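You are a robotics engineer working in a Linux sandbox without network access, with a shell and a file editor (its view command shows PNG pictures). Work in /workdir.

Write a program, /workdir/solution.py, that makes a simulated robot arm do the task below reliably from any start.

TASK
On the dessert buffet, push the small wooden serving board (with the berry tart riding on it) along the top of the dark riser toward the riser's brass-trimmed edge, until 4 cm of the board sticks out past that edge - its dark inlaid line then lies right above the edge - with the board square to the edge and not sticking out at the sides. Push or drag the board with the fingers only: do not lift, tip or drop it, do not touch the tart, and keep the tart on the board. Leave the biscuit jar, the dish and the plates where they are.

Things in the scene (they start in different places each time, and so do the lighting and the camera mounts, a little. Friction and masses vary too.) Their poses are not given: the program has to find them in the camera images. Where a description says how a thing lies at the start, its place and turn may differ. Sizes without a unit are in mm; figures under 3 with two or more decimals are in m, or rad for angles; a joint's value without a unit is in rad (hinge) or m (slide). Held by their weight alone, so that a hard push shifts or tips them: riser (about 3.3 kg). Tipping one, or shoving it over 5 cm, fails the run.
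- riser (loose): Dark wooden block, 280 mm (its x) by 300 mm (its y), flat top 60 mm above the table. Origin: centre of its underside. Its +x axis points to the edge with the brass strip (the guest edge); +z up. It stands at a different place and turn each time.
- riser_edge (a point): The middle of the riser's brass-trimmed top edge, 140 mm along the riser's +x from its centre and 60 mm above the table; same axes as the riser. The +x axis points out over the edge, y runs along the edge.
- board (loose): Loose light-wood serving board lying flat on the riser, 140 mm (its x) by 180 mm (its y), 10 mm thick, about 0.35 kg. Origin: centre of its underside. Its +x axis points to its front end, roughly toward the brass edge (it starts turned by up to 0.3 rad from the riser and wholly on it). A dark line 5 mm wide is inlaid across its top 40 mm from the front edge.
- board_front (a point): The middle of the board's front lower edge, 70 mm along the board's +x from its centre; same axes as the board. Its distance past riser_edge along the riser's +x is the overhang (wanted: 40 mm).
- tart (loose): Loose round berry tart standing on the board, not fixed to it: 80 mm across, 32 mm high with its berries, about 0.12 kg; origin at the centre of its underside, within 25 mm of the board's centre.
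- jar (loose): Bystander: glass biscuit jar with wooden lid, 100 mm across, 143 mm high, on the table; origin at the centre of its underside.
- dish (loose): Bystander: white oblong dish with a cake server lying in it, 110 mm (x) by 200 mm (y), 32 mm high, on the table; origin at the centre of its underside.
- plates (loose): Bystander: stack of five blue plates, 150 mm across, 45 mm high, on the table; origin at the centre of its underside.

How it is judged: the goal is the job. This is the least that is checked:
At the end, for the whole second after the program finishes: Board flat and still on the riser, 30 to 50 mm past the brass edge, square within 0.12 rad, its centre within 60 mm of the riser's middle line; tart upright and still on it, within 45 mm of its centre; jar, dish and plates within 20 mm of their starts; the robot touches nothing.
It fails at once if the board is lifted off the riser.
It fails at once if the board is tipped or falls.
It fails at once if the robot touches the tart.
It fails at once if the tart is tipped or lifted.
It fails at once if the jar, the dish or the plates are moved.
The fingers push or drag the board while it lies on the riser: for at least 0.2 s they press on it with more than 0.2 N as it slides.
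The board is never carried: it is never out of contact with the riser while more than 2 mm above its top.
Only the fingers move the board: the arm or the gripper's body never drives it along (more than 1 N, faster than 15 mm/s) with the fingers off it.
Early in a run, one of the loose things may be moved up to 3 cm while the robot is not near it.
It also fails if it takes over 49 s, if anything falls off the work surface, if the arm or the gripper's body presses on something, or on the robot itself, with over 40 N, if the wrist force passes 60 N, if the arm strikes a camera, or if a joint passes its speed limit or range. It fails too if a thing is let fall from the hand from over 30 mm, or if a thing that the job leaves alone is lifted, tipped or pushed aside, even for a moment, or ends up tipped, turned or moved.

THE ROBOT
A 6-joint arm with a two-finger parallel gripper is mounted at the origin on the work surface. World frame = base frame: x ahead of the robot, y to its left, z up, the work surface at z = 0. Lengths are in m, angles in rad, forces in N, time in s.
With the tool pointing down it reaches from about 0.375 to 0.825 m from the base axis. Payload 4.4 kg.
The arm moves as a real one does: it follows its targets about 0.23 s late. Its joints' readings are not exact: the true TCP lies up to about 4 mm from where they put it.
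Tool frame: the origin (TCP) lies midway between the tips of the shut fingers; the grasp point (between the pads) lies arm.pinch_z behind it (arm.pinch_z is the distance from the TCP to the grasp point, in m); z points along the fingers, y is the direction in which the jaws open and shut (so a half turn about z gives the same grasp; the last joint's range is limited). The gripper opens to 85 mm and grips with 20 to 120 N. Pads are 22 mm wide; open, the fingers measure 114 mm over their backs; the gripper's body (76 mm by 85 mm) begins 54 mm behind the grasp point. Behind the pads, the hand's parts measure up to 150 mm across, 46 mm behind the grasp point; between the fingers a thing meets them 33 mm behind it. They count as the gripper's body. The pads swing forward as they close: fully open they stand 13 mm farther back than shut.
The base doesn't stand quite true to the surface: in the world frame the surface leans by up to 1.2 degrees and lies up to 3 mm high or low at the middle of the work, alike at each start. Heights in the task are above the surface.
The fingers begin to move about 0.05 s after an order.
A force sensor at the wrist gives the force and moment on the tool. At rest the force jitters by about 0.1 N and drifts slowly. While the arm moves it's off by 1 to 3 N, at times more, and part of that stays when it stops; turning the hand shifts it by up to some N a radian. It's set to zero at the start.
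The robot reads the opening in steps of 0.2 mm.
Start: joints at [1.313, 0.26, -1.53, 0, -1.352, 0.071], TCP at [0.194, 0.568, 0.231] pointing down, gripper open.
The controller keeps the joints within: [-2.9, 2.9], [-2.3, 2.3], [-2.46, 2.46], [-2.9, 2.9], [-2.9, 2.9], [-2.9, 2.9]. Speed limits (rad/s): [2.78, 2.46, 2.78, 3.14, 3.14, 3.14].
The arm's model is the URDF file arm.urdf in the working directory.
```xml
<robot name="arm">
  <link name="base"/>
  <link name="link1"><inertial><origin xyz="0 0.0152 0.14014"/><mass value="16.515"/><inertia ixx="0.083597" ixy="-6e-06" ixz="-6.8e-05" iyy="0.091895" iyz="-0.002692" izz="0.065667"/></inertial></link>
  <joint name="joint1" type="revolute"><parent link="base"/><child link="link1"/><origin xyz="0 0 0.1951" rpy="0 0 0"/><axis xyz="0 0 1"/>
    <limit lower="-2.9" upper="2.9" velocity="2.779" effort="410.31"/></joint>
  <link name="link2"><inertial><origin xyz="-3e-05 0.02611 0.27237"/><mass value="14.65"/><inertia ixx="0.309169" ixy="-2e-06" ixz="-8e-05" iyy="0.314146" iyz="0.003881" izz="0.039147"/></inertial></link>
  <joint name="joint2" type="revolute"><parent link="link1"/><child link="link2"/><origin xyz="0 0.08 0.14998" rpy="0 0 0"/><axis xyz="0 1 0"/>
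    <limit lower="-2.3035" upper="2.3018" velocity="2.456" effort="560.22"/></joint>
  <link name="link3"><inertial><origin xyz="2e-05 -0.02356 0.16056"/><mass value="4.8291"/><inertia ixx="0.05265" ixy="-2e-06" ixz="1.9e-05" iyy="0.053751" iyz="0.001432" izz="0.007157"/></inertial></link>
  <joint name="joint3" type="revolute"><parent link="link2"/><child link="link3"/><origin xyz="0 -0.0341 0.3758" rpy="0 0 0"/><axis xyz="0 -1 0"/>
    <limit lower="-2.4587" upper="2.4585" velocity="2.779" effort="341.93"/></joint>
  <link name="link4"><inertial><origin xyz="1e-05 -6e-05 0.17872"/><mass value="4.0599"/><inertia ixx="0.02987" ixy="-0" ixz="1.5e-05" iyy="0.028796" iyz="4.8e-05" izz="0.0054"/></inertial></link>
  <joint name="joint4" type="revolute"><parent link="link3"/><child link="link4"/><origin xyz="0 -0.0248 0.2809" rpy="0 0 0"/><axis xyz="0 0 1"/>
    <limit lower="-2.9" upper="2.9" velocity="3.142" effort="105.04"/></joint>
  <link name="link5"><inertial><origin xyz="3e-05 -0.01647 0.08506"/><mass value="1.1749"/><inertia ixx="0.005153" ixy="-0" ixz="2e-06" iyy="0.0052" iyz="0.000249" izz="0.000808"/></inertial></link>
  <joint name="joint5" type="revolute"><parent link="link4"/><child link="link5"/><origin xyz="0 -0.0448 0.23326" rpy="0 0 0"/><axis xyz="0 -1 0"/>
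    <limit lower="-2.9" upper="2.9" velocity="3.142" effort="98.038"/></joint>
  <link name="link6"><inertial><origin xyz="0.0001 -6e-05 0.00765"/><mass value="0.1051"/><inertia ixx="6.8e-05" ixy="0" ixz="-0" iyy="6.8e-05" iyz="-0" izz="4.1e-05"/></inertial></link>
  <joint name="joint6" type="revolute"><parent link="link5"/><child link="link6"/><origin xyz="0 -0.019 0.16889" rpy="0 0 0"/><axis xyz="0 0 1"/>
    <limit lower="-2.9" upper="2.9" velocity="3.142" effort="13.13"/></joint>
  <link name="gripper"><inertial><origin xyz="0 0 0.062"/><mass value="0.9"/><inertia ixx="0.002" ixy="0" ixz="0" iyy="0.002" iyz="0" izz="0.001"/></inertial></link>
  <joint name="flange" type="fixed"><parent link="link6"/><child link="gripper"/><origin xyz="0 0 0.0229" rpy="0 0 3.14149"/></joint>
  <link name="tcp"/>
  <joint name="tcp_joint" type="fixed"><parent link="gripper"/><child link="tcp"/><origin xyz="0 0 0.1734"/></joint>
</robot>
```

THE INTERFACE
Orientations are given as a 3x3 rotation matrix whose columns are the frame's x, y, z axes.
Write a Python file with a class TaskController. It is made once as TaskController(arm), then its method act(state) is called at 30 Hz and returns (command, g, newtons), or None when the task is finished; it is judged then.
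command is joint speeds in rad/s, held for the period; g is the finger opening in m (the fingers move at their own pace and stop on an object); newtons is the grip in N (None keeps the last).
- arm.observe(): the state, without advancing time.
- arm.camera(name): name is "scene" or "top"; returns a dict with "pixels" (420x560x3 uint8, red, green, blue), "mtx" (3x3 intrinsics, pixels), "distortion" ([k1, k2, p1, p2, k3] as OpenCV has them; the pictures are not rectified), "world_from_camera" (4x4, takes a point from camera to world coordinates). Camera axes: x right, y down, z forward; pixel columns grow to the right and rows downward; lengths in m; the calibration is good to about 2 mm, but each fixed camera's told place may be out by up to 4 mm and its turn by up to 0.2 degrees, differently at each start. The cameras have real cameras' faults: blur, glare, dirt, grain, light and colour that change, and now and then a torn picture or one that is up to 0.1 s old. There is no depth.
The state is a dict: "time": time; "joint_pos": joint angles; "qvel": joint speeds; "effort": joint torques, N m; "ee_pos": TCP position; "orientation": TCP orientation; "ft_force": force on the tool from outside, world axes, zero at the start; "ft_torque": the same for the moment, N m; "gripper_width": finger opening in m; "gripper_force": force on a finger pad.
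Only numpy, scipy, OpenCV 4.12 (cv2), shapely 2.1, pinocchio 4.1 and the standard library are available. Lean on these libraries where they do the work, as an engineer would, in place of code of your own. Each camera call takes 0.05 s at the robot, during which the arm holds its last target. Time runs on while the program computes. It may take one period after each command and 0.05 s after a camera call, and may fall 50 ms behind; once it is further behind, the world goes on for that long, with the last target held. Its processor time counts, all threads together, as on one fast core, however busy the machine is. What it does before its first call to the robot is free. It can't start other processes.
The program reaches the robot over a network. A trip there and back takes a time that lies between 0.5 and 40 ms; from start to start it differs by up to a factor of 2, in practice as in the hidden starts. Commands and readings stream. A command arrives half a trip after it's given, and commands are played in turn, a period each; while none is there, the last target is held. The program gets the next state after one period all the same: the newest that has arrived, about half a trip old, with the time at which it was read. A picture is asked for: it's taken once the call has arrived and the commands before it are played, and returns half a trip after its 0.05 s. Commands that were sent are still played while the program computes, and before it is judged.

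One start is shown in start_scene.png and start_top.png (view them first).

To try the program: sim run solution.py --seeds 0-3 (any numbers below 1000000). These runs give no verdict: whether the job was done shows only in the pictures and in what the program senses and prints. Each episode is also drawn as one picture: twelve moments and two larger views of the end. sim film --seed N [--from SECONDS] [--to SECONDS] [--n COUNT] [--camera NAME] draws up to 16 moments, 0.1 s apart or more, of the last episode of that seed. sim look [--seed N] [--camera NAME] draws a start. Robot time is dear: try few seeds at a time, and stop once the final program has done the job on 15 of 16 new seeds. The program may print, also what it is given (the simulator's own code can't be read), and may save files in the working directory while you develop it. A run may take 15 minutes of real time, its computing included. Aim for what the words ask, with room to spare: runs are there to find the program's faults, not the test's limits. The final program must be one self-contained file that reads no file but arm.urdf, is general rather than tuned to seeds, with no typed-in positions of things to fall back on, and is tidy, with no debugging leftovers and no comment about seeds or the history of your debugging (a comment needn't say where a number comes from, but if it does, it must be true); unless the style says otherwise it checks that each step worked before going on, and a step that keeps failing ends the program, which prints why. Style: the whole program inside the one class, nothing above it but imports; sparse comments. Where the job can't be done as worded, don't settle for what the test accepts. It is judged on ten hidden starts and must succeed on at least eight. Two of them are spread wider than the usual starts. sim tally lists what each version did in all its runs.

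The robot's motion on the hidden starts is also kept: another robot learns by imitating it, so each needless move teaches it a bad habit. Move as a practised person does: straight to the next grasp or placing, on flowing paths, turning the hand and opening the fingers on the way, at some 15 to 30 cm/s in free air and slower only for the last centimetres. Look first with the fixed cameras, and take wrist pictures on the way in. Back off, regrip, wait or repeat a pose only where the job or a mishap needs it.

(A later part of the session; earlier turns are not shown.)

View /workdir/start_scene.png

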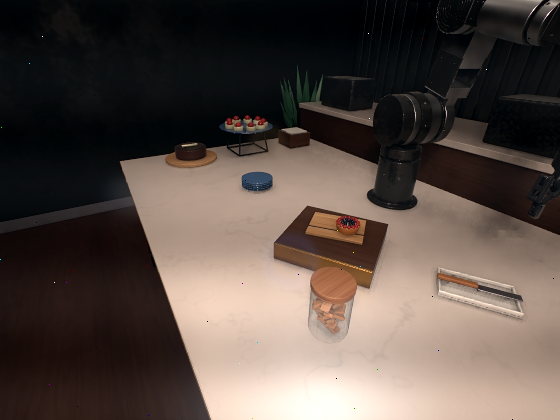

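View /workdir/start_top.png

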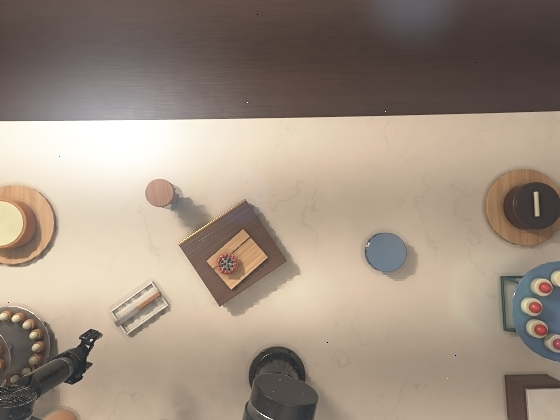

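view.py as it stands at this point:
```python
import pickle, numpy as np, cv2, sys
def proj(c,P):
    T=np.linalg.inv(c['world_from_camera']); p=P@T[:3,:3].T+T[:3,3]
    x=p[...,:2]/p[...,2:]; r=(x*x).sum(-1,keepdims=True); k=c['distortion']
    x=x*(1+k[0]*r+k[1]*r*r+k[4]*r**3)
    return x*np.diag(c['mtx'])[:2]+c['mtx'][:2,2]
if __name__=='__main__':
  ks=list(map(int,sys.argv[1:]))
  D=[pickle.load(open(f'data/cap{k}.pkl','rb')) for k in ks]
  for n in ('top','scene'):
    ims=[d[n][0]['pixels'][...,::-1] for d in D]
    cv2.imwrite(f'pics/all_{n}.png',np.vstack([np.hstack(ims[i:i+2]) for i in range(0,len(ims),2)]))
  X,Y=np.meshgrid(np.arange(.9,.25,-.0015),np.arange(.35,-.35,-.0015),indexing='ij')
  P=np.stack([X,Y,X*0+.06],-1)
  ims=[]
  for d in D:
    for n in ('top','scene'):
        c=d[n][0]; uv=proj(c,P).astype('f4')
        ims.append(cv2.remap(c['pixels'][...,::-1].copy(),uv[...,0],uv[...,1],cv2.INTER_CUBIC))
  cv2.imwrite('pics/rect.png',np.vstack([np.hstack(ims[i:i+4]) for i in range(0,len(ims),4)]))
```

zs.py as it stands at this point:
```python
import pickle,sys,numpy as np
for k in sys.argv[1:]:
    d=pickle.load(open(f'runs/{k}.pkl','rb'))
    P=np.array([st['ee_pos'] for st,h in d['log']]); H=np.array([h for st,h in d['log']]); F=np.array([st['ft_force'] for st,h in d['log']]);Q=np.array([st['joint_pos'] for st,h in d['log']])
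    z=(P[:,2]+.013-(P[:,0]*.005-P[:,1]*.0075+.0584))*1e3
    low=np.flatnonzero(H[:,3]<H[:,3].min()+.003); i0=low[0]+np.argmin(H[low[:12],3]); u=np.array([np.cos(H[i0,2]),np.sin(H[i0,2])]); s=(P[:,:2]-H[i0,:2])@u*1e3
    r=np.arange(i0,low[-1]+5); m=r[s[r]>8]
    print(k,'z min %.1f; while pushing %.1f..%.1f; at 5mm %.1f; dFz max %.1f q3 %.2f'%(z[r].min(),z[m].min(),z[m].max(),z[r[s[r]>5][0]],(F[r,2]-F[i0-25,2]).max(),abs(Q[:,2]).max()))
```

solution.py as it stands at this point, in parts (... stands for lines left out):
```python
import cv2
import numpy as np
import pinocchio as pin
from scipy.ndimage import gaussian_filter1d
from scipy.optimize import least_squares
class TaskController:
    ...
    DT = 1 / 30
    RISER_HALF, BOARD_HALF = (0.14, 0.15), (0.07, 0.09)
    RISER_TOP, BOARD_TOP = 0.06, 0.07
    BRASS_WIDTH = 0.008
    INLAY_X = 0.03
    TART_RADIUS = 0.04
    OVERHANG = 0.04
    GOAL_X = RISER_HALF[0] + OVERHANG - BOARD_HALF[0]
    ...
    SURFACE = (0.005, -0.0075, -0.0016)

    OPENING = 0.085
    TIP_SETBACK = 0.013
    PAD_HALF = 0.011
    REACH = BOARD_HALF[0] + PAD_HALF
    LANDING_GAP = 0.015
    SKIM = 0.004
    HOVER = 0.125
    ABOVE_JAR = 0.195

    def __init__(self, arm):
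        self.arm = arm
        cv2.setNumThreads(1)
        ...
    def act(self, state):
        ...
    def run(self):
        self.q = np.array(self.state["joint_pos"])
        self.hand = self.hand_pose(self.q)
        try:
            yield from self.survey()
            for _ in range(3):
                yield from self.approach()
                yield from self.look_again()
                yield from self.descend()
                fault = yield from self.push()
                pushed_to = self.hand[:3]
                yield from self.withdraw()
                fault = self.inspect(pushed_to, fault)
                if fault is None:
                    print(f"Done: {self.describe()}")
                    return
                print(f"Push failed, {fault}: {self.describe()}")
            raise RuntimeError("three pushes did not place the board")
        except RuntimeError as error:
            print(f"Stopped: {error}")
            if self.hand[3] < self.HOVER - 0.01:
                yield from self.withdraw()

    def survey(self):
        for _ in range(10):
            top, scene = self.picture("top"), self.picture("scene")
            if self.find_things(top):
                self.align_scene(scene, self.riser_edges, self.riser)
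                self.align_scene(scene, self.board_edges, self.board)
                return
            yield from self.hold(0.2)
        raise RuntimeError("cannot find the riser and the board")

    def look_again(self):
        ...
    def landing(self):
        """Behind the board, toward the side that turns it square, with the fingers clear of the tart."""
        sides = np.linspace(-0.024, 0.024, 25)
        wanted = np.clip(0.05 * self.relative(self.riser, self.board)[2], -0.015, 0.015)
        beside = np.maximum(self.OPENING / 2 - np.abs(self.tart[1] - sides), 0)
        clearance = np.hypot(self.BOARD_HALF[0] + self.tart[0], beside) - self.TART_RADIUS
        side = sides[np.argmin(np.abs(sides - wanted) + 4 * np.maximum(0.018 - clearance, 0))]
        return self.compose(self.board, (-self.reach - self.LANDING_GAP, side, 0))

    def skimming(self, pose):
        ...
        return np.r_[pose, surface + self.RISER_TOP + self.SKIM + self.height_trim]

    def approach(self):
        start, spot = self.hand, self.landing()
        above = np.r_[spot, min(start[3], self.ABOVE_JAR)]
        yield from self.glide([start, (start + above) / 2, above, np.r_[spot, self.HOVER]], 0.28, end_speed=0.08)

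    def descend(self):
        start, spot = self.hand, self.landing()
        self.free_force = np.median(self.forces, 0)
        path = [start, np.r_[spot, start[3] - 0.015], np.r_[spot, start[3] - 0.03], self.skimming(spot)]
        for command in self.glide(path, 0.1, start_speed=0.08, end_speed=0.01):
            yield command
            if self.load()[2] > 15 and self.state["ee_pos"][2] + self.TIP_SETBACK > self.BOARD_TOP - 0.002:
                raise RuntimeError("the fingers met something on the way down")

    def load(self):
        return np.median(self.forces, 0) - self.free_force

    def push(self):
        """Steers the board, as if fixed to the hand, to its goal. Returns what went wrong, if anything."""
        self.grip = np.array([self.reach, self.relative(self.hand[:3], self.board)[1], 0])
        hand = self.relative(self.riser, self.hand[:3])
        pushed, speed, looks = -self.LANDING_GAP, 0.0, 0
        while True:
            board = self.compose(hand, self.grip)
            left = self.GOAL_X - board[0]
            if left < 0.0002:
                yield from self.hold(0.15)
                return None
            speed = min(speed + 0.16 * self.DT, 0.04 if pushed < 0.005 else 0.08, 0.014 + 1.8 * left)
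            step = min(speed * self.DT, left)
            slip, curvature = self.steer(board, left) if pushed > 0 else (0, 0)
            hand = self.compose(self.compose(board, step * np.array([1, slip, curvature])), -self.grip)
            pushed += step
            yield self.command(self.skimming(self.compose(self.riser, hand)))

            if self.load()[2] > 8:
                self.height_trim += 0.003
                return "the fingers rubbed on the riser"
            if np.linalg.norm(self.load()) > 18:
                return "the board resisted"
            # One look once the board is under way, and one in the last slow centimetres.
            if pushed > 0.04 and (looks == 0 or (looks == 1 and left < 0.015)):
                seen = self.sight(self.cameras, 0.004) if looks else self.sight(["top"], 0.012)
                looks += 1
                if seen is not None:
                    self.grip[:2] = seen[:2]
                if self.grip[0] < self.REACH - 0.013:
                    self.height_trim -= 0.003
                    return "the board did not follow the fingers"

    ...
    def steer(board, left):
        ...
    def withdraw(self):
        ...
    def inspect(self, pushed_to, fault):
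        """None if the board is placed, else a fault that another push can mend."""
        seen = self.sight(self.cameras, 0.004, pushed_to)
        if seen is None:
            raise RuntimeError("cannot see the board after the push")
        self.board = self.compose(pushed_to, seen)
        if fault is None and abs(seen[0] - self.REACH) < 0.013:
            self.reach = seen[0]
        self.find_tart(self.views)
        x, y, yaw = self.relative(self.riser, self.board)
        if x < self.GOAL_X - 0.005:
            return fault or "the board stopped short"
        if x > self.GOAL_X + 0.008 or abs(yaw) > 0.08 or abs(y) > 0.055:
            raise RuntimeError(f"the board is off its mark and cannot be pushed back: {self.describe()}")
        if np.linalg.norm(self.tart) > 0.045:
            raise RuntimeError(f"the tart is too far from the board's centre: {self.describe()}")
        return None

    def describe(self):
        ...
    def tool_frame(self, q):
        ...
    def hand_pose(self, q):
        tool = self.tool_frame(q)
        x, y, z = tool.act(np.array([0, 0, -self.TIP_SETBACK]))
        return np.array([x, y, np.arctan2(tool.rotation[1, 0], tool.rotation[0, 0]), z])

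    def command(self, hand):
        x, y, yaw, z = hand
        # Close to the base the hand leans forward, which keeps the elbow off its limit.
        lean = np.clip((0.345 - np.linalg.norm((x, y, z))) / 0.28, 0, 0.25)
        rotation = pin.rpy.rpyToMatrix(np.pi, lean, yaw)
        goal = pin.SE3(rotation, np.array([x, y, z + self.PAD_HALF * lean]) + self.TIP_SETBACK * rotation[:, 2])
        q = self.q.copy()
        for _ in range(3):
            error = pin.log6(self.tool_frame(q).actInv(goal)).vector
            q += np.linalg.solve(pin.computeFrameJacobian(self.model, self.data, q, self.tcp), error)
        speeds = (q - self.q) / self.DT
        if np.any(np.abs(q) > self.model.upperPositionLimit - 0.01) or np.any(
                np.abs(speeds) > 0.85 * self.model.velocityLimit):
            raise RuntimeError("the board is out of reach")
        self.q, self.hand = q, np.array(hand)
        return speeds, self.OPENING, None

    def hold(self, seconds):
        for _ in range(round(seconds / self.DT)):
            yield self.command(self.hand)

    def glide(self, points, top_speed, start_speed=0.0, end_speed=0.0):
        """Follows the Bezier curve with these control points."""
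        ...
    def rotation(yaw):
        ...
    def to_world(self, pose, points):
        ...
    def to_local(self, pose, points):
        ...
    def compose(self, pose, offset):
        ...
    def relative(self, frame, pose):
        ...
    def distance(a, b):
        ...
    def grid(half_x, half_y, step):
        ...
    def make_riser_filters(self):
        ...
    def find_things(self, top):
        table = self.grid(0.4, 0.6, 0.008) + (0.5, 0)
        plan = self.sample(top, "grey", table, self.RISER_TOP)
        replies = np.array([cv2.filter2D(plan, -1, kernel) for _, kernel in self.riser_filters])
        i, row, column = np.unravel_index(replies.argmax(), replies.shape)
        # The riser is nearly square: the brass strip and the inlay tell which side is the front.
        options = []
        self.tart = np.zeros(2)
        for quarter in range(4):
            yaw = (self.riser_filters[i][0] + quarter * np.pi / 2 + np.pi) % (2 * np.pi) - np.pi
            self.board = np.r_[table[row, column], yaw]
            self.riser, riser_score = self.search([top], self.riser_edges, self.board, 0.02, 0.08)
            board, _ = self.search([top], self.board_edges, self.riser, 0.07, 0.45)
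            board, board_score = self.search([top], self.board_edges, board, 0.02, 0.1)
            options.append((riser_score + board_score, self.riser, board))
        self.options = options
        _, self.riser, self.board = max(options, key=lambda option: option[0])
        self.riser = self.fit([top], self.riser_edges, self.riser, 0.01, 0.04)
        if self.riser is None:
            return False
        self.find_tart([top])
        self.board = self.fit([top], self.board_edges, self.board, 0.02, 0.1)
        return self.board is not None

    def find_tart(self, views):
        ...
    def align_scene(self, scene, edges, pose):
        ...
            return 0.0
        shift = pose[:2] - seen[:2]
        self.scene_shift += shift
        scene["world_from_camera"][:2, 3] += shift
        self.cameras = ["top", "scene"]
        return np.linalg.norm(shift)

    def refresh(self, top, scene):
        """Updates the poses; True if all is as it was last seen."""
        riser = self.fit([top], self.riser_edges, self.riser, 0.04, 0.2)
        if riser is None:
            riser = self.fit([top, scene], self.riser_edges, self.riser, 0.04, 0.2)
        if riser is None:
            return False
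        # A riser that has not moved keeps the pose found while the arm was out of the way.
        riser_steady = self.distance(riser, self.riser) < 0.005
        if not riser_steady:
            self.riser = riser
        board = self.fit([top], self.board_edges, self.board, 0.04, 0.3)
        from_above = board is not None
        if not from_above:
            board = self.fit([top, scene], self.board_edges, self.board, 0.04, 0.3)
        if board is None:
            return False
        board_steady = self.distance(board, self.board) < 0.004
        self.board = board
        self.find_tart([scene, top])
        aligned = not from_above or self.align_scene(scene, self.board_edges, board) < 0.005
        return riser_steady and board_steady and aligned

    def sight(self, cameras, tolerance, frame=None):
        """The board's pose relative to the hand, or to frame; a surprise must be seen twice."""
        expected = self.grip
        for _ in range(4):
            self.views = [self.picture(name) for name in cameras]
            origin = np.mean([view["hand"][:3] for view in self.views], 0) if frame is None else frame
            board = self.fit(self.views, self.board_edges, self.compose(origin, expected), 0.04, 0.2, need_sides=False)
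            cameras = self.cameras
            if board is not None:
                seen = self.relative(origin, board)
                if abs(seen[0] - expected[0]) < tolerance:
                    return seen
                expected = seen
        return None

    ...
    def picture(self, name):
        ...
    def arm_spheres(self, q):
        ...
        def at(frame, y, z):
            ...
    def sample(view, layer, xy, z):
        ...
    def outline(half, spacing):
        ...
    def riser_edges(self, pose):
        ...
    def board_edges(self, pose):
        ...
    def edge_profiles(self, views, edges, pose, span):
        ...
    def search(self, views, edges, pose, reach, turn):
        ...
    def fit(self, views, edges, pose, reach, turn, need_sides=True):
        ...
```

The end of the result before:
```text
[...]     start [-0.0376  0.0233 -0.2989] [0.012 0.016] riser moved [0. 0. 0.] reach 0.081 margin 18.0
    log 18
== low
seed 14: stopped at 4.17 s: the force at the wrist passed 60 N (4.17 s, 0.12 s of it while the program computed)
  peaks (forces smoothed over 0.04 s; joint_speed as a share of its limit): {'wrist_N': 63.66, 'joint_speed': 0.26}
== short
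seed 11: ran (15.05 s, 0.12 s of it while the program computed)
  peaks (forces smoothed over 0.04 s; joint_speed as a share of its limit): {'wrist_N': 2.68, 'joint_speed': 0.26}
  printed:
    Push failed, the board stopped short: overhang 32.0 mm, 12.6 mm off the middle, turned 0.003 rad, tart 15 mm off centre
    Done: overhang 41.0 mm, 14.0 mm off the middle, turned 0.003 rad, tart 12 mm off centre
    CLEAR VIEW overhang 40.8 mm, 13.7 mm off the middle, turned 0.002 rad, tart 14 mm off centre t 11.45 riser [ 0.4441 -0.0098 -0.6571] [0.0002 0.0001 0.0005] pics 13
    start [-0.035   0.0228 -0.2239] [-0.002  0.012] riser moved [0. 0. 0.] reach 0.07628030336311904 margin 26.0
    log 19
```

```bash
cd /workdir; python - <<'E'
s=open('/workdir/solution.py').read()
s=s.replace("""            for _ in range(3):
                yield from self.approach()
                yield from self.look_again()
                yield from self.descend()
                fault = yield from self.push()
                pushed_to = self.hand[:3]
                yield from self.withdraw()
                fault = self.inspect(pushed_to, fault)
                if fault is None:
                    print(f"Done: {self.describe()}")
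                    return
                print(f"Push failed, {fault}: {self.describe()}")
            raise RuntimeError("three pushes did not place the board")
        except RuntimeError as error:
            print(f"Stopped: {error}")
            if self.hand[3] < self.HOVER - 0.01:
""","""            fault = None
            for _ in range(3):
                yield from self.approach()
                yield from self.look_again()
                yield from self.descend(by_touch=fault is not None)
                fault = yield from self.push()
                if fault:
                    yield from self.ease_off()
                pushed_to = self.hand[:3]
                yield from self.withdraw()
                if self.inspect(pushed_to, fault):
                    print(f"Done: {self.describe()}")
                    return
                print(f"Push failed, {fault or 'the board stopped short'}: {self.describe()}")
            raise RuntimeError("three pushes did not place the board")
        except RuntimeError as error:
            print(f"Stopped: {error}")
            if self.hand[3] < self.HOVER - 0.01:
                yield from self.ease_off()
""")
a=s.index("    def descend(self)"); b=s.index("    def load(self)")
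s=s[:a]+'''    def descend(self, by_touch):
        start, spot = self.hand, self.landing()
        end = self.skimming(spot) + (0, 0, 0, 0.006 if by_touch else 0)
        self.free_force = np.median(self.forces, 0)
        path = [start, np.r_[spot, start[3] - 0.015], np.r_[spot, start[3] - 0.03], end]
        for command in self.glide(path, 0.1, start_speed=0.08, end_speed=0.01):
            yield command
            if self.load()[2] > 12:
                raise RuntimeError("the fingers met something on the way down")
        if by_touch:
            yield from self.feel_riser()

    def feel_riser(self):
        yield from self.hold(0.4)
        self.free_force = np.median(self.forces, 0)
        while self.load()[2] < 2.5:
            if self.hand[3] < self.RISER_TOP - 0.01:
                raise RuntimeError("the fingers did not find the riser's top")
            yield self.command(self.hand - (0, 0, 0, 0.004 * self.DT))
        top = self.hand_pose(self.state["joint_pos"])[3]
        self.height_trim += top + self.SKIM - self.skimming(self.hand[:3])[3]
        yield from self.ease_off()

    def ease_off(self):
        """Friction in the joints keeps the fingers pressed down unless the target rises well clear."""
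        yield self.command(np.r_[self.compose(self.hand[:3], (-0.002, 0, 0)), self.hand[3] + 0.008])
        yield from self.hold(0.3)

'''+s[b:]
s=s.replace("""                self.height_trim += 0.003
""","").replace("""                    self.height_trim -= 0.003
""","").replace("the fingers rubbed on the riser","the fingers pressed down on something")
s=s.replace('''"""None if the board is placed, else a fault that another push can mend."""''','''"""True if the board is placed, False if it needs another push."""''')
s=s.replace("""            return fault or "the board stopped short"
""","""            return False
""").replace("""{self.describe()}")
        return None
""","""{self.describe()}")
        return True
""")
s=s.replace("""np.arctan2(tool.rotation[1, 0], tool.rotation[0, 0]), z])""","""np.arctan2(forward[1], forward[0]), z + self.PAD_HALF * forward[2]])""")
s=s.replace("""        x, y, z = tool.act(np.array([0, 0, -self.TIP_SETBACK]))
""","""        x, y, z = tool.act(np.array([0, 0, -self.TIP_SETBACK]))
        forward = tool.rotation[:, 0]
""")
open('/workdir/solution.py','w').write(s)
E
t(){ (cat solution.py; printf '\nB0=TaskController\nclass TaskController(B0):\n%b\n' "$2"; cat dbg_tail.py) > inj.py; echo "== $3"; [ -n "$4" ] && sed -i "$4" inj.py; sim run inj.py --seeds $1-$1 | grep -v -e drawn -e '1 run'; }
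t 13 '    def survey(s):\n        yield from super().survey()\n        s.height_trim=.0075' high
t 14 '    def survey(s):\n        yield from super().survey()\n        s.height_trim=-.005' low
t 11 '    pass' lean 's/(0.345 - np/(0.42 - np/'
t 13 '    pass' wrongside 's/wanted = np.clip(0.05 \*/wanted = 1.6*np.clip(-0.05 */'
```

```text
== high
seed 13: ran (21.32 s, 0.13 s of it while the program computed)
  peaks (forces smoothed over 0.04 s; joint_speed as a share of its limit): {'wrist_N': 20.6, 'joint_speed': 0.24}
  printed:
    Push failed, the board did not follow the fingers: overhang -110.6 mm, 23.3 mm off the middle, turned -0.299 rad, tart 21 mm off centre
    Done: overhang 41.0 mm, 5.0 mm off the middle, turned -0.003 rad, tart 20 mm off centre
    CLEAR VIEW overhang 41.0 mm, 5.4 mm off the middle, turned 0.001 rad, tart 21 mm off centre t 17.6167 riser [ 0.5413 -0.0447 -0.3356] [-0.0004  0.0001 -0.0015] pics 18
    start [-0.0376  0.0233 -0.2989] [0.012 0.016] riser moved [0. 0. 0.] reach 0.08055603190531897 margin 18.0
    log 20
== low
seed 14: stopped at 4.16 s: the force at the wrist passed 60 N (4.16 s, 0.11 s of it while the program computed)
  peaks (forces smoothed over 0.04 s; joint_speed as a share of its limit): {'wrist_N': 62.02, 'joint_speed': 0.26}
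== lean
seed 11: ran (11.77 s, 0.11 s of it while the program computed)
  peaks (forces smoothed over 0.04 s; joint_speed as a share of its limit): {'wrist_N': 2.71, 'joint_speed': 0.27}
  printed:
    Done: overhang 40.7 mm, 13.2 mm off the middle, turned 0.001 rad, tart 15 mm off centre
    CLEAR VIEW overhang 40.7 mm, 13.3 mm off the middle, turned 0.002 rad, tart 12 mm off centre t 8.1667 riser [ 0.4437 -0.0097 -0.6575] [-0.0002  0.0002  0.0001] pics 9
    start [-0.035   0.0228 -0.2239] [-0.002  0.012] riser moved [0. 0. 0.] reach 0.07523131011607762 margin 26.0
    log 21
== wrongside
seed 13: ran (12.03 s, 0.11 s of it while the program computed)
  peaks (forces smoothed over 0.04 s; joint_speed as a share of its limit): {'wrist_N': 2.05, 'joint_speed': 0.24}
  printed:
    Done: overhang 41.4 mm, 4.8 mm off the middle, turned -0.002 rad, tart 20 mm off centre
    CLEAR VIEW overhang 41.5 mm, 4.7 mm off the middle, turned -0.001 rad, tart 20 mm off centre t 8.3 riser [ 0.5414 -0.0446 -0.3341] [-0.0004  0.0003 -0.    ] pics 9
    start [-0.0376  0.0233 -0.2989] [0.012 0.016] riser moved [0. 0. 0.] reach 0.08050112957653753 margin 18.0
    log 22
```

```bash
cd /workdir; sed -i 's/SKIM = 0.004$/SKIM = 0.0045/' solution.py; cat > stress.py <<'E'
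import pickle,sys,numpy as np,cv2
from solution import TaskController as T
from view import proj
np.set_printoptions(precision=1,suppress=True,linewidth=220)
rng=np.random.default_rng(1)
class A:
    def camera(s,n):
        p=s.d['pics'][s.idx[n]]; s.st=p[4]; v=dict(p[3]); v['world_from_camera']=s.d['pics'][0 if n=='top' else 1][3]['world_from_camera']-(s.sh if n=='scene' else 0)
        v['pixels']=s.f(v); return v
    def observe(s): return s.st
def mk(kind,r):
    cen=r[:2]+rng.uniform(-.12,.12,2); ang=rng.uniform(0,3)
    def f(v):
        im=v['pixels'].astype('f4'); Y,X=np.mgrid[:420,:560]
        if kind=='blur': im=cv2.GaussianBlur(im,(0,0),1.2)
        if kind=='dark': im=im*.45+rng.normal(0,5,im.shape)
        if kind=='bright': im=im*1.4+15
        if kind=='dirt':
            u=proj(v,np.r_[cen,.06]); a=.7*np.exp(-(((X-u[0])**2+(Y-u[1])**2)/30**2)**2)[...,None]; im=im*(1-a)+a*(150 if ang>1.5 else 50)
        if kind=='torn' and rng.random()<.25:
            y=int(proj(v,np.r_[cen,.06])[1]); im[y:]=np.roll(im[y:],rng.integers(-12,12),1)
        return np.clip(im,0,255).astype('u1')
    return f
c=T(None)
for kind in ('none','blur','dark','bright','dirt','dirt','torn','torn'):
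    out=[];M=[]
    for k in [2,5,6,7,8,9,10,11,12,13,14,15,16]:
        a=A(); a.d=pickle.load(open(f'runs/{k}.pkl','rb')); a.sh=np.zeros((4,4))
        e=[e for e in a.d['ev'] if e[1]=='board_edges']; r0=e[0][4]
        if k==2: continue
        a.sh[:2,3]=0
        a.f=mk(kind,r0); c.arm=a; c.cameras=['top']; c.scene_shift=np.zeros(2); c.hold=lambda s:iter(())
        try:
            a.idx=dict(top=0,scene=1); list(c.survey()); M.append(np.diff(np.sort([o[0] for o in c.options]))[-1])
            a.idx=dict(top=2,scene=3); list(c.look_again())
            c.grip=np.array([.081,c.relative(np.r_[c.landing()],c.board)[1],0])
            a.idx=dict(top=4,scene=4); s=c.sight(['top'],.012) 
            if s is not None: c.grip[:2]=s[:2]
            a.idx=dict(top=5,scene=6); s2=c.sight(c.cameras,.004)
            h=np.mean([v['hand'][:3] for v in c.views],0)
            ref=[x for x in e if x[0]==7][0][3]
            out.append('%.0f'%((c.relative(c.riser,c.compose(h,c.grip if s2 is None else s2))[0]-c.relative(r0,ref)[0])*1e3)+('?' if s is None else '')+('!' if s2 is None else ''))
        except RuntimeError as x: out.append(str(x)[:18])
    print(kind,'margin %.0f'%min(M),out)
E
python stress.py
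```

```text
none margin 17 ['0', '-0', '-0', '0', '-0', '0', '0', '-0', '0', '0', '-0', '0']
blur margin 9 ['-1', '1', 'cannot get a stead', '0', '1', '1', '-1', '1', '-0', '-0', '-0', '1']
dark margin 16 ['-0', '0', '-0', '0', '0', '0', '-0', '-0', '0', '0', '0', '-0']
bright margin 15 ['0', '0', '0', '-0', '-0', '0', '0', '0', '-0', '0', '0', '0']
dirt margin 15 ['0', '-0', '0', '-0', '0', '0', '-0', '0', '0', '0', '0', '-0']
dirt margin 16 ['0', '-0', '0', '0', '0', '-0', '0', '-0', '0', '0', '0', '-0']
torn margin 17 ['-2', '-1', '-0', '3', '0', '-4', '0', '-1', '1', '-0', '0', '0!']
torn margin 17 ['0', '-0', '-0', '0', '-0', '-0', '-2', '-0', '-0', '0', '-1', '-0']
```

```bash
cd /workdir; python - <<'E'
s=open('/workdir/solution.py').read()
a=s.index("    def refresh("); b=s.index("    def sight(")
s=s[:a]+'''    def refresh(self, top, scene):
        """Updates the poses; True if all is as it was last seen."""
        def refit(edges, pose, turn):
            found = self.fit([top], edges, pose, 0.04, turn)
            return found if found is not None else self.fit([top, scene], edges, pose, 0.04, turn)

        riser = refit(self.riser_edges, self.riser, 0.2)
        # A riser that has not moved keeps the pose found while the arm was out of the way.
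        riser_moved = riser is not None and self.distance(riser, self.riser) > 0.005
        if riser_moved:
            self.riser = riser
        board = refit(self.board_edges, self.board, 0.3)
        if board is None:
            return False
        board_moved = self.distance(board, self.board) > 0.004
        if board_moved and riser is None:
            return False
        self.board = board
        self.find_tart([scene, top])
        scene_shifted = self.align_scene(scene, self.board_edges, board) > 0.005
        return not (riser_moved or board_moved or scene_shifted)

'''+s[b:]
open('/workdir/solution.py','w').write(s)
E
python stress.py; sed -i '/self.stats = /d; /self.options = /d' solution.py; sed -n 1,215p solution.py; awk 'length>120' solution.py
```

```text
none margin 17 ['0', '-0', '-0', '0', '-0', '0', '0', '-0', '0', '0', '-0', '0']
blur margin 9 ['-1', '1', '-0', '0', '1', '1', '-1', '1', '-0', '-0', '-0', '1']
dark margin 16 ['-0', '0', '-0', '0', '0', '0', '-0', '-0', '0', '0', '0', '-0']
bright margin 15 ['0', '0', '0', '-0', '-0', '0', '0', '0', '-0', '0', '0', '0']
dirt margin 15 ['0', '-0', '0', '-0', '0', '0', '-0', '0', '0', '0', '0', '-0']
dirt margin 16 ['0', '-0', '0', '0', '0', '-0', '0', '-0', '0', '0', '0', '-0']
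torn margin 17 ['-2', '-1', '-0', '3', '0', '-4', '0', '-1', '1', '-0', '0', '0!']
torn margin 17 ['0', '-0', '-0', '0', '-0', '-0', '-2', '-0', '-0', '0', '-1', '-0']
import cv2
import numpy as np
import pinocchio as pin
from scipy.ndimage import gaussian_filter1d
from scipy.optimize import least_squares


class TaskController:
    """Lands the open fingers behind the board and squares it up in one steered push.

    Planar poses are (x, y, yaw). The hand's pose is (x, y, yaw, z) of the point
    midway between the open fingertips.
    """

    DT = 1 / 30
    RISER_HALF, BOARD_HALF = (0.14, 0.15), (0.07, 0.09)
    RISER_TOP, BOARD_TOP = 0.06, 0.07
    BRASS_WIDTH = 0.008
    INLAY_X = 0.03
    TART_RADIUS = 0.04
    OVERHANG = 0.04
    GOAL_X = RISER_HALF[0] + OVERHANG - BOARD_HALF[0]
    # The work surface in the arm's readings, z = a x + b y + c, as measured by touch.
    SURFACE = (0.005, -0.0075, -0.0016)

    OPENING = 0.085
    TIP_SETBACK = 0.013
    PAD_HALF = 0.011
    REACH = BOARD_HALF[0] + PAD_HALF
    LANDING_GAP = 0.015
    SKIM = 0.0045
    HOVER = 0.125
    ABOVE_JAR = 0.195

    def __init__(self, arm):
        self.arm = arm
        cv2.setNumThreads(1)
        self.model = pin.buildModelFromUrdf("arm.urdf")
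        self.data = self.model.createData()
        self.tcp = self.model.getFrameId("tcp")
        self.riser_filters = self.make_riser_filters()
        self.cameras = ["top"]
        self.scene_shift = np.zeros(2)
        self.reach = self.REACH
        self.height_trim = 0.0
        self.forces = []
        self.script = self.run()

    def act(self, state):
        self.state = state
        self.forces = self.forces[-2:] + [state["ft_force"]]
        return next(self.script, None)

    # The job

    def run(self):
        self.q = np.array(self.state["joint_pos"])
        self.hand = self.hand_pose(self.q)
        try:
            yield from self.survey()
            fault = None
            for _ in range(3):
                yield from self.approach()
                yield from self.look_again()
                yield from self.descend(by_touch=fault is not None)
                fault = yield from self.push()
                if fault:
                    yield from self.ease_off()
                pushed_to = self.hand[:3]
                yield from self.withdraw()
                if self.inspect(pushed_to, fault):
                    print(f"Done: {self.describe()}")
                    return
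                print(f"Push failed, {fault or 'the board stopped short'}: {self.describe()}")
            raise RuntimeError("three pushes did not place the board")
        except RuntimeError as error:
            print(f"Stopped: {error}")
            if self.hand[3] < self.HOVER - 0.01:
                yield from self.ease_off()
                yield from self.withdraw()

    def survey(self):
        for _ in range(10):
            top, scene = self.picture("top"), self.picture("scene")
            if self.find_things(top):
                self.align_scene(scene, self.riser_edges, self.riser)
                self.align_scene(scene, self.board_edges, self.board)
                return
            yield from self.hold(0.2)
        raise RuntimeError("cannot find the riser and the board")

    def look_again(self):
        """Things may have been moved meanwhile; any change must be seen twice."""
        for _ in range(10):
            top, scene = self.picture("top"), self.picture("scene")
            if self.refresh(top, scene):
                return
            yield from self.hold(0.1)
        raise RuntimeError("cannot get a steady view of the riser and the board")

    def landing(self):
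        """Behind the board, toward the side that turns it square, with the fingers clear of the tart."""
        sides = np.linspace(-0.024, 0.024, 25)
        wanted = np.clip(0.05 * self.relative(self.riser, self.board)[2], -0.015, 0.015)
        beside = np.maximum(self.OPENING / 2 - np.abs(self.tart[1] - sides), 0)
        clearance = np.hypot(self.BOARD_HALF[0] + self.tart[0], beside) - self.TART_RADIUS
        side = sides[np.argmin(np.abs(sides - wanted) + 4 * np.maximum(0.018 - clearance, 0))]
        return self.compose(self.board, (-self.reach - self.LANDING_GAP, side, 0))

    def skimming(self, pose):
        surface = np.dot(self.SURFACE, (pose[0], pose[1], 1))
        return np.r_[pose, surface + self.RISER_TOP + self.SKIM + self.height_trim]

    def approach(self):
        start, spot = self.hand, self.landing()
        above = np.r_[spot, min(start[3], self.ABOVE_JAR)]
        yield from self.glide([start, (start + above) / 2, above, np.r_[spot, self.HOVER]], 0.28, end_speed=0.08)

    def descend(self, by_touch):
        start, spot = self.hand, self.landing()
        end = self.skimming(spot) + (0, 0, 0, 0.006 if by_touch else 0)
        self.free_force = np.median(self.forces, 0)
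        path = [start, np.r_[spot, start[3] - 0.015], np.r_[spot, start[3] - 0.03], end]
        for command in self.glide(path, 0.1, start_speed=0.08, end_speed=0.01):
            yield command
            if self.load()[2] > 12:
                raise RuntimeError("the fingers met something on the way down")
        if by_touch:
            yield from self.feel_riser()

    def feel_riser(self):
        yield from self.hold(0.4)
        self.free_force = np.median(self.forces, 0)
        while self.load()[2] < 2.5:
            if self.hand[3] < self.RISER_TOP - 0.01:
                raise RuntimeError("the fingers did not find the riser's top")
            yield self.command(self.hand - (0, 0, 0, 0.004 * self.DT))
        top = self.hand_pose(self.state["joint_pos"])[3]
        self.height_trim += top + self.SKIM - self.skimming(self.hand[:3])[3]
        yield from self.ease_off()

    def ease_off(self):
        """Friction in the joints keeps the fingers pressed down unless the target rises well clear."""
        yield self.command(np.r_[self.compose(self.hand[:3], (-0.002, 0, 0)), self.hand[3] + 0.008])
        yield from self.hold(0.3)

    def load(self):
        return np.median(self.forces, 0) - self.free_force

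    def push(self):
        """Steers the board, as if fixed to the hand, to its goal. Returns what went wrong, if anything."""
        self.grip = np.array([self.reach, self.relative(self.hand[:3], self.board)[1], 0])
        hand = self.relative(self.riser, self.hand[:3])
        pushed, speed, looks = -self.LANDING_GAP, 0.0, 0
        while True:
            board = self.compose(hand, self.grip)
            left = self.GOAL_X - board[0]
            if left < 0.0002:
                yield from self.hold(0.15)
                return None
            speed = min(speed + 0.16 * self.DT, 0.04 if pushed < 0.005 else 0.08, 0.014 + 1.8 * left)
            step = min(speed * self.DT, left)
            slip, curvature = self.steer(board, left) if pushed > 0 else (0, 0)
            hand = self.compose(self.compose(board, step * np.array([1, slip, curvature])), -self.grip)
            pushed += step
            yield self.command(self.skimming(self.compose(self.riser, hand)))

            if self.load()[2] > 8:
                return "the fingers pressed down on something"
            if np.linalg.norm(self.load()) > 18:
                return "the board resisted"
            # One look once the board is under way, and one in the last slow centimetres.
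            if pushed > 0.04 and (looks == 0 or (looks == 1 and left < 0.015)):
                seen = self.sight(self.cameras, 0.004) if looks else self.sight(["top"], 0.012)
                looks += 1
                if seen is not None:
                    self.grip[:2] = seen[:2]
                if self.grip[0] < self.REACH - 0.013:
                    return "the board did not follow the fingers"

    @staticmethod
    def steer(board, left):
        """Sideways slip and curvature, small enough for both fingers to keep their hold."""
        turning = max(left - 0.02, 0.01)
        end_y = board[1] + board[2] * turning / 2
        slip = (np.clip(end_y, -0.015, 0.015) - end_y) / max(left, 0.03)
        return np.clip(slip, -0.15, 0.15), np.clip(-board[2] / turning, -5, 5)

    def withdraw(self):
        start = self.hand
        back = self.compose(start[:3], (-0.035, 0, 0))
        yield from self.glide([start, np.r_[back, start[3] + 0.02], np.r_[back, self.HOVER]], 0.18)
        yield from self.hold(0.2)

    def inspect(self, pushed_to, fault):
        """True if the board is placed, False if it needs another push."""
        seen = self.sight(self.cameras, 0.004, pushed_to)
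        if seen is None:
            raise RuntimeError("cannot see the board after the push")
        self.board = self.compose(pushed_to, seen)
        if fault is None and abs(seen[0] - self.REACH) < 0.013:
            self.reach = seen[0]
        self.find_tart(self.views)
        x, y, yaw = self.relative(self.riser, self.board)
        if x < self.GOAL_X - 0.005:
            return False
        if x > self.GOAL_X + 0.008 or abs(yaw) > 0.08 or abs(y) > 0.055:
            raise RuntimeError(f"the board is off its mark and cannot be pushed back: {self.describe()}")
        if np.linalg.norm(self.tart) > 0.045:
            raise RuntimeError(f"the tart is too far from the board's centre: {self.describe()}")
        return True

    def describe(self):
        x, y, yaw = self.relative(self.riser, self.board)
        overhang = x + self.BOARD_HALF[0] * np.cos(yaw) - self.RISER_HALF[0]
```

```bash
cd /workdir; sim run solution.py --seeds 100-107 | tee f1.txt | grep -v drawn; sim run solution.py --seeds 108-115 | tee f2.txt | grep -v drawn
python - <<'E'
import re,cv2,numpy as np
fs=re.findall(r'picture: (\S+)',open('f1.txt').read()+open('f2.txt').read())
ims=[]
for f in fs:
    im=cv2.imread(f)[675:]; t=np.hstack([im[130:360,150:450],im[130:360,780:1080]]); t=cv2.resize(t,None,fx=1.1,fy=1.1,interpolation=cv2.INTER_CUBIC); cv2.putText(t,f[-7:-4],(5,20),0,.7,(0,0,255),2); ims.append(t)
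ims+=[ims[0]*0]*(-len(ims)%3)
cv2.imwrite('pics/ends.png',np.vstack([np.hstack(ims[i:i+3]) for i in range(0,len(ims),3)]))
E
```

View /workdir/pics/ends.png

```text
seed 100: ran (8.94 s, 0.12 s of it while the program computed)
  peaks (forces smoothed over 0.04 s; joint_speed as a share of its limit): {'wrist_N': 3.08, 'joint_speed': 0.22}
  printed:
    Done: overhang 40.2 mm, 15.3 mm off the middle, turned 0.003 rad, tart 18 mm off centre
seed 101: ran (9.57 s, 0.12 s of it while the program computed)
  peaks (forces smoothed over 0.04 s; joint_speed as a share of its limit): {'wrist_N': 3.19, 'joint_speed': 0.24}
  printed:
    Done: overhang 38.8 mm, 14.7 mm off the middle, turned -0.005 rad, tart 13 mm off centre
seed 102: ran (9.22 s, 0.13 s of it while the program computed)
  peaks (forces smoothed over 0.04 s; joint_speed as a share of its limit): {'wrist_N': 1.88, 'joint_speed': 0.23}
  printed:
    Done: overhang 40.0 mm, 1.8 mm off the middle, turned 0.002 rad, tart 20 mm off centre
seed 103: ran (9.43 s, 0.14 s of it while the program computed)
  peaks (forces smoothed over 0.04 s; joint_speed as a share of its limit): {'wrist_N': 1.86, 'joint_speed': 0.3}
  printed:
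    Done: overhang 40.4 mm, -14.6 mm off the middle, turned -0.005 rad, tart 13 mm off centre
seed 104: ran (9.51 s, 0.15 s of it while the program computed)
  peaks (forces smoothed over 0.04 s; joint_speed as a share of its limit): {'wrist_N': 1.94, 'joint_speed': 0.22}
  printed:
    Done: overhang 41.1 mm, 11.1 mm off the middle, turned 0.002 rad, tart 7 mm off centre
seed 105: ran (9.07 s, 0.14 s of it while the program computed)
  peaks (forces smoothed over 0.04 s; joint_speed as a share of its limit): {'wrist_N': 2.38, 'joint_speed': 0.22}
  printed:
    Done: overhang 38.7 mm, -12.5 mm off the middle, turned -0.013 rad, tart 25 mm off centre
seed 106: ran (9.19 s, 0.13 s of it while the program computed)
  peaks (forces smoothed over 0.04 s; joint_speed as a share of its limit): {'wrist_N': 2.42, 'joint_speed': 0.22}
  printed:
    Done: overhang 39.8 mm, -16.6 mm off the middle, turned -0.005 rad, tart 15 mm off centre
seed 107: ran (9.97 s, 0.11 s of it while the program computed)
  peaks (forces smoothed over 0.04 s; joint_speed as a share of its limit): {'wrist_N': 3.71, 'joint_speed': 0.3}
  printed:
    Done: overhang 39.4 mm, -6.6 mm off the middle, turned -0.003 rad, tart 23 mm off centre
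8 run
seed 108: ran (9.72 s, 0.12 s of it while the program computed)
  peaks (forces smoothed over 0.04 s; joint_speed as a share of its limit): {'wrist_N': 3.38, 'joint_speed': 0.29}
  printed:
    Done: overhang 40.8 mm, -6.1 mm off the middle, turned -0.008 rad, tart 24 mm off centre
seed 109: ran (9.34 s, 0.12 s of it while the program computed)
  peaks (forces smoothed over 0.04 s; joint_speed as a share of its limit): {'wrist_N': 3.01, 'joint_speed': 0.23}
  printed:
    Done: overhang 40.7 mm, -14.1 mm off the middle, turned -0.003 rad, tart 31 mm off centre
seed 110: ran (9.32 s, 0.09 s of it while the program computed)
  peaks (forces smoothed over 0.04 s; joint_speed as a share of its limit): {'wrist_N': 2.75, 'joint_speed': 0.23}
  printed:
    Done: overhang 39.7 mm, 16.5 mm off the middle, turned -0.004 rad, tart 4 mm off centre
seed 111: ran (9.39 s, 0.13 s of it while the program computed)
  peaks (forces smoothed over 0.04 s; joint_speed as a share of its limit): {'wrist_N': 2.3, 'joint_speed': 0.25}
  printed:
    Done: overhang 40.0 mm, -5.8 mm off the middle, turned -0.003 rad, tart 6 mm off centre
seed 112: ran (9.32 s, 0.12 s of it while the program computed)
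  peaks (forces smoothed over 0.04 s; joint_speed as a share of its limit): {'wrist_N': 2.1, 'joint_speed': 0.23}
  printed:
    Done: overhang 40.1 mm, -7.2 mm off the middle, turned -0.004 rad, tart 6 mm off centre
seed 113: ran (9.77 s, 0.11 s of it while the program computed)
  peaks (forces smoothed over 0.04 s; joint_speed as a share of its limit): {'wrist_N': 2.75, 'joint_speed': 0.3}
  printed:
    Done: overhang 39.7 mm, 15.1 mm off the middle, turned -0.005 rad, tart 6 mm off centre
seed 114: ran (10.07 s, 0.14 s of it while the program computed)
  peaks (forces smoothed over 0.04 s; joint_speed as a share of its limit): {'wrist_N': 1.68, 'joint_speed': 0.27}
  printed:
    Done: overhang 38.8 mm, 9.3 mm off the middle, turned -0.007 rad, tart 36 mm off centre
seed 115: ran (9.65 s, 0.12 s of it while the program computed)
  peaks (forces smoothed over 0.04 s; joint_speed as a share of its limit): {'wrist_N': 1.42, 'joint_speed': 0.27}
  printed:
    Done: overhang 39.5 mm, -15.4 mm off the middle, turned -0.007 rad, tart 23 mm off centre
8 run
```

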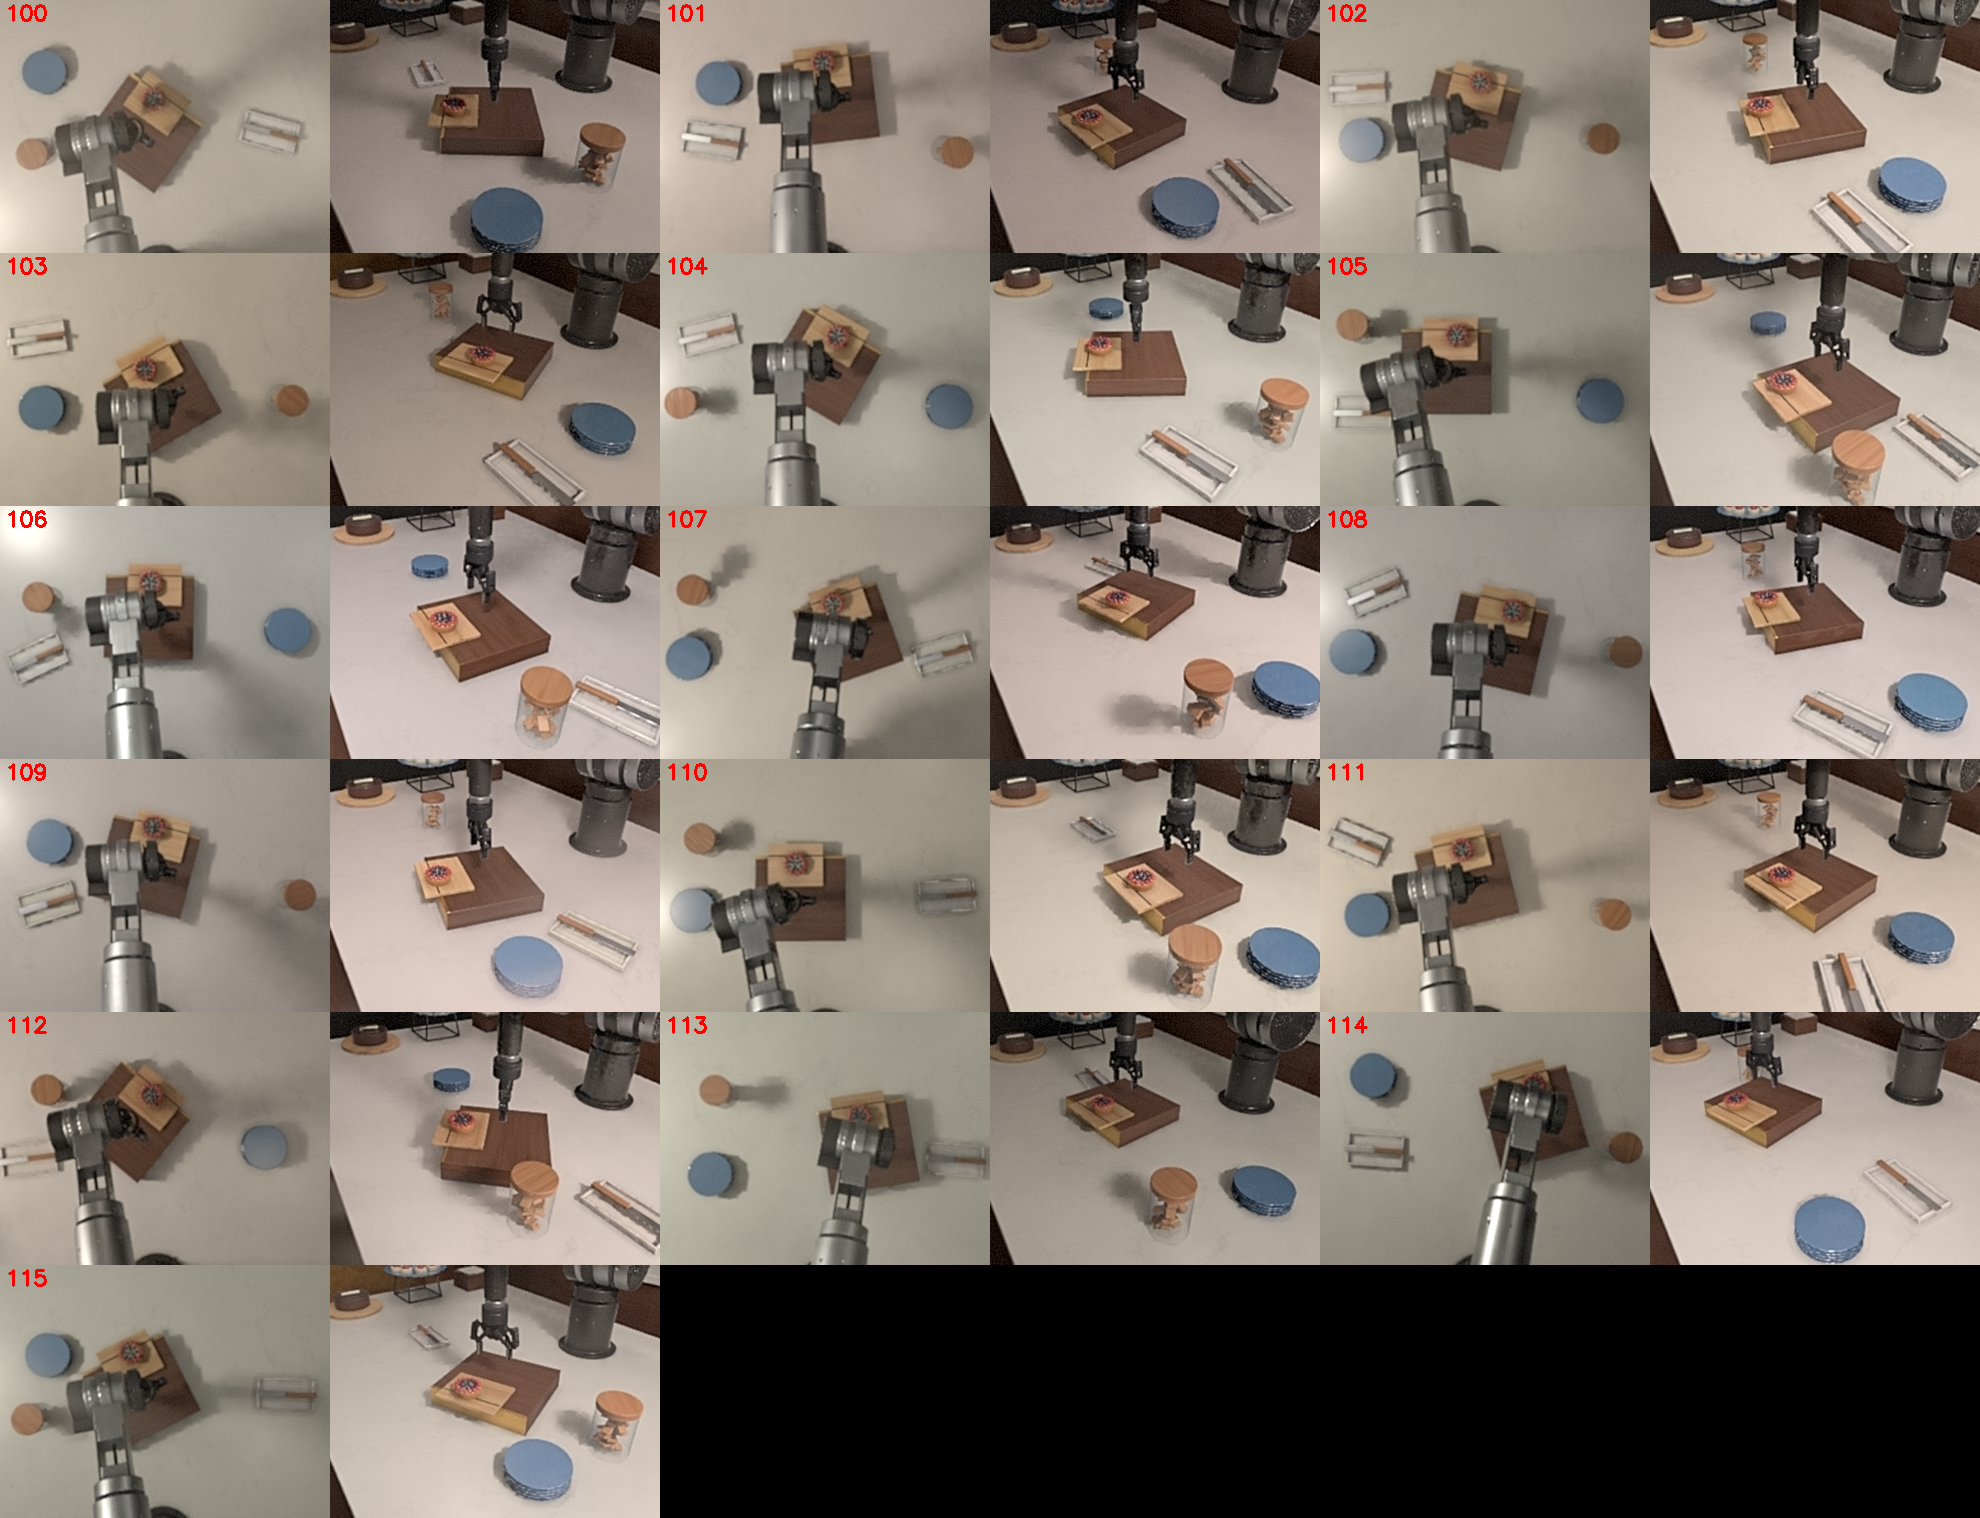

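```bash
cd /workdir; mkdir -p dev; mv cap.py view.py proto.py offline.py dry.py dbg*.py t[2-5].py ident.py inj.py lg.py ov*.py off2.py zs.py df.py stress.py v1.py f?.txt data runs dev/; rm -rf __pycache__; ls; grep -n -i -E "seed|debug|stats|pickle" solution.py; sim tally | tail -8
```

```text
arm.urdf
dev
pics
solution.py
start_scene.png
start_top.png
version 13, inj.py: 1 runs, on seeds 13; peak wrist force 13 N, highest fall 0 mm, largest shift of a thing to be left alone 0 mm
version 14, inj.py: 1 runs, on seeds 14; peak wrist force 64 N, highest fall 0 mm, largest shift of a thing to be left alone 0 mm
version 15, inj.py: 1 runs, on seeds 11; peak wrist force 3 N, highest fall 0 mm, largest shift of a thing to be left alone 0 mm
version 16, inj.py: 1 runs, on seeds 13; peak wrist force 21 N, highest fall 0 mm, largest shift of a thing to be left alone 0 mm
version 17, inj.py: 1 runs, on seeds 14; peak wrist force 62 N, highest fall 0 mm, largest shift of a thing to be left alone 0 mm
version 18, inj.py: 1 runs, on seeds 11; peak wrist force 3 N, highest fall 0 mm, largest shift of a thing to be left alone 0 mm
version 19, inj.py: 1 runs, on seeds 13; peak wrist force 2 N, highest fall 0 mm, largest shift of a thing to be left alone 0 mm
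version 20, solution.py as it stands: 16 runs, on seeds 100-115; peak wrist force 4 N, highest fall 0 mm, largest shift of a thing to be left alone 0 mm
```

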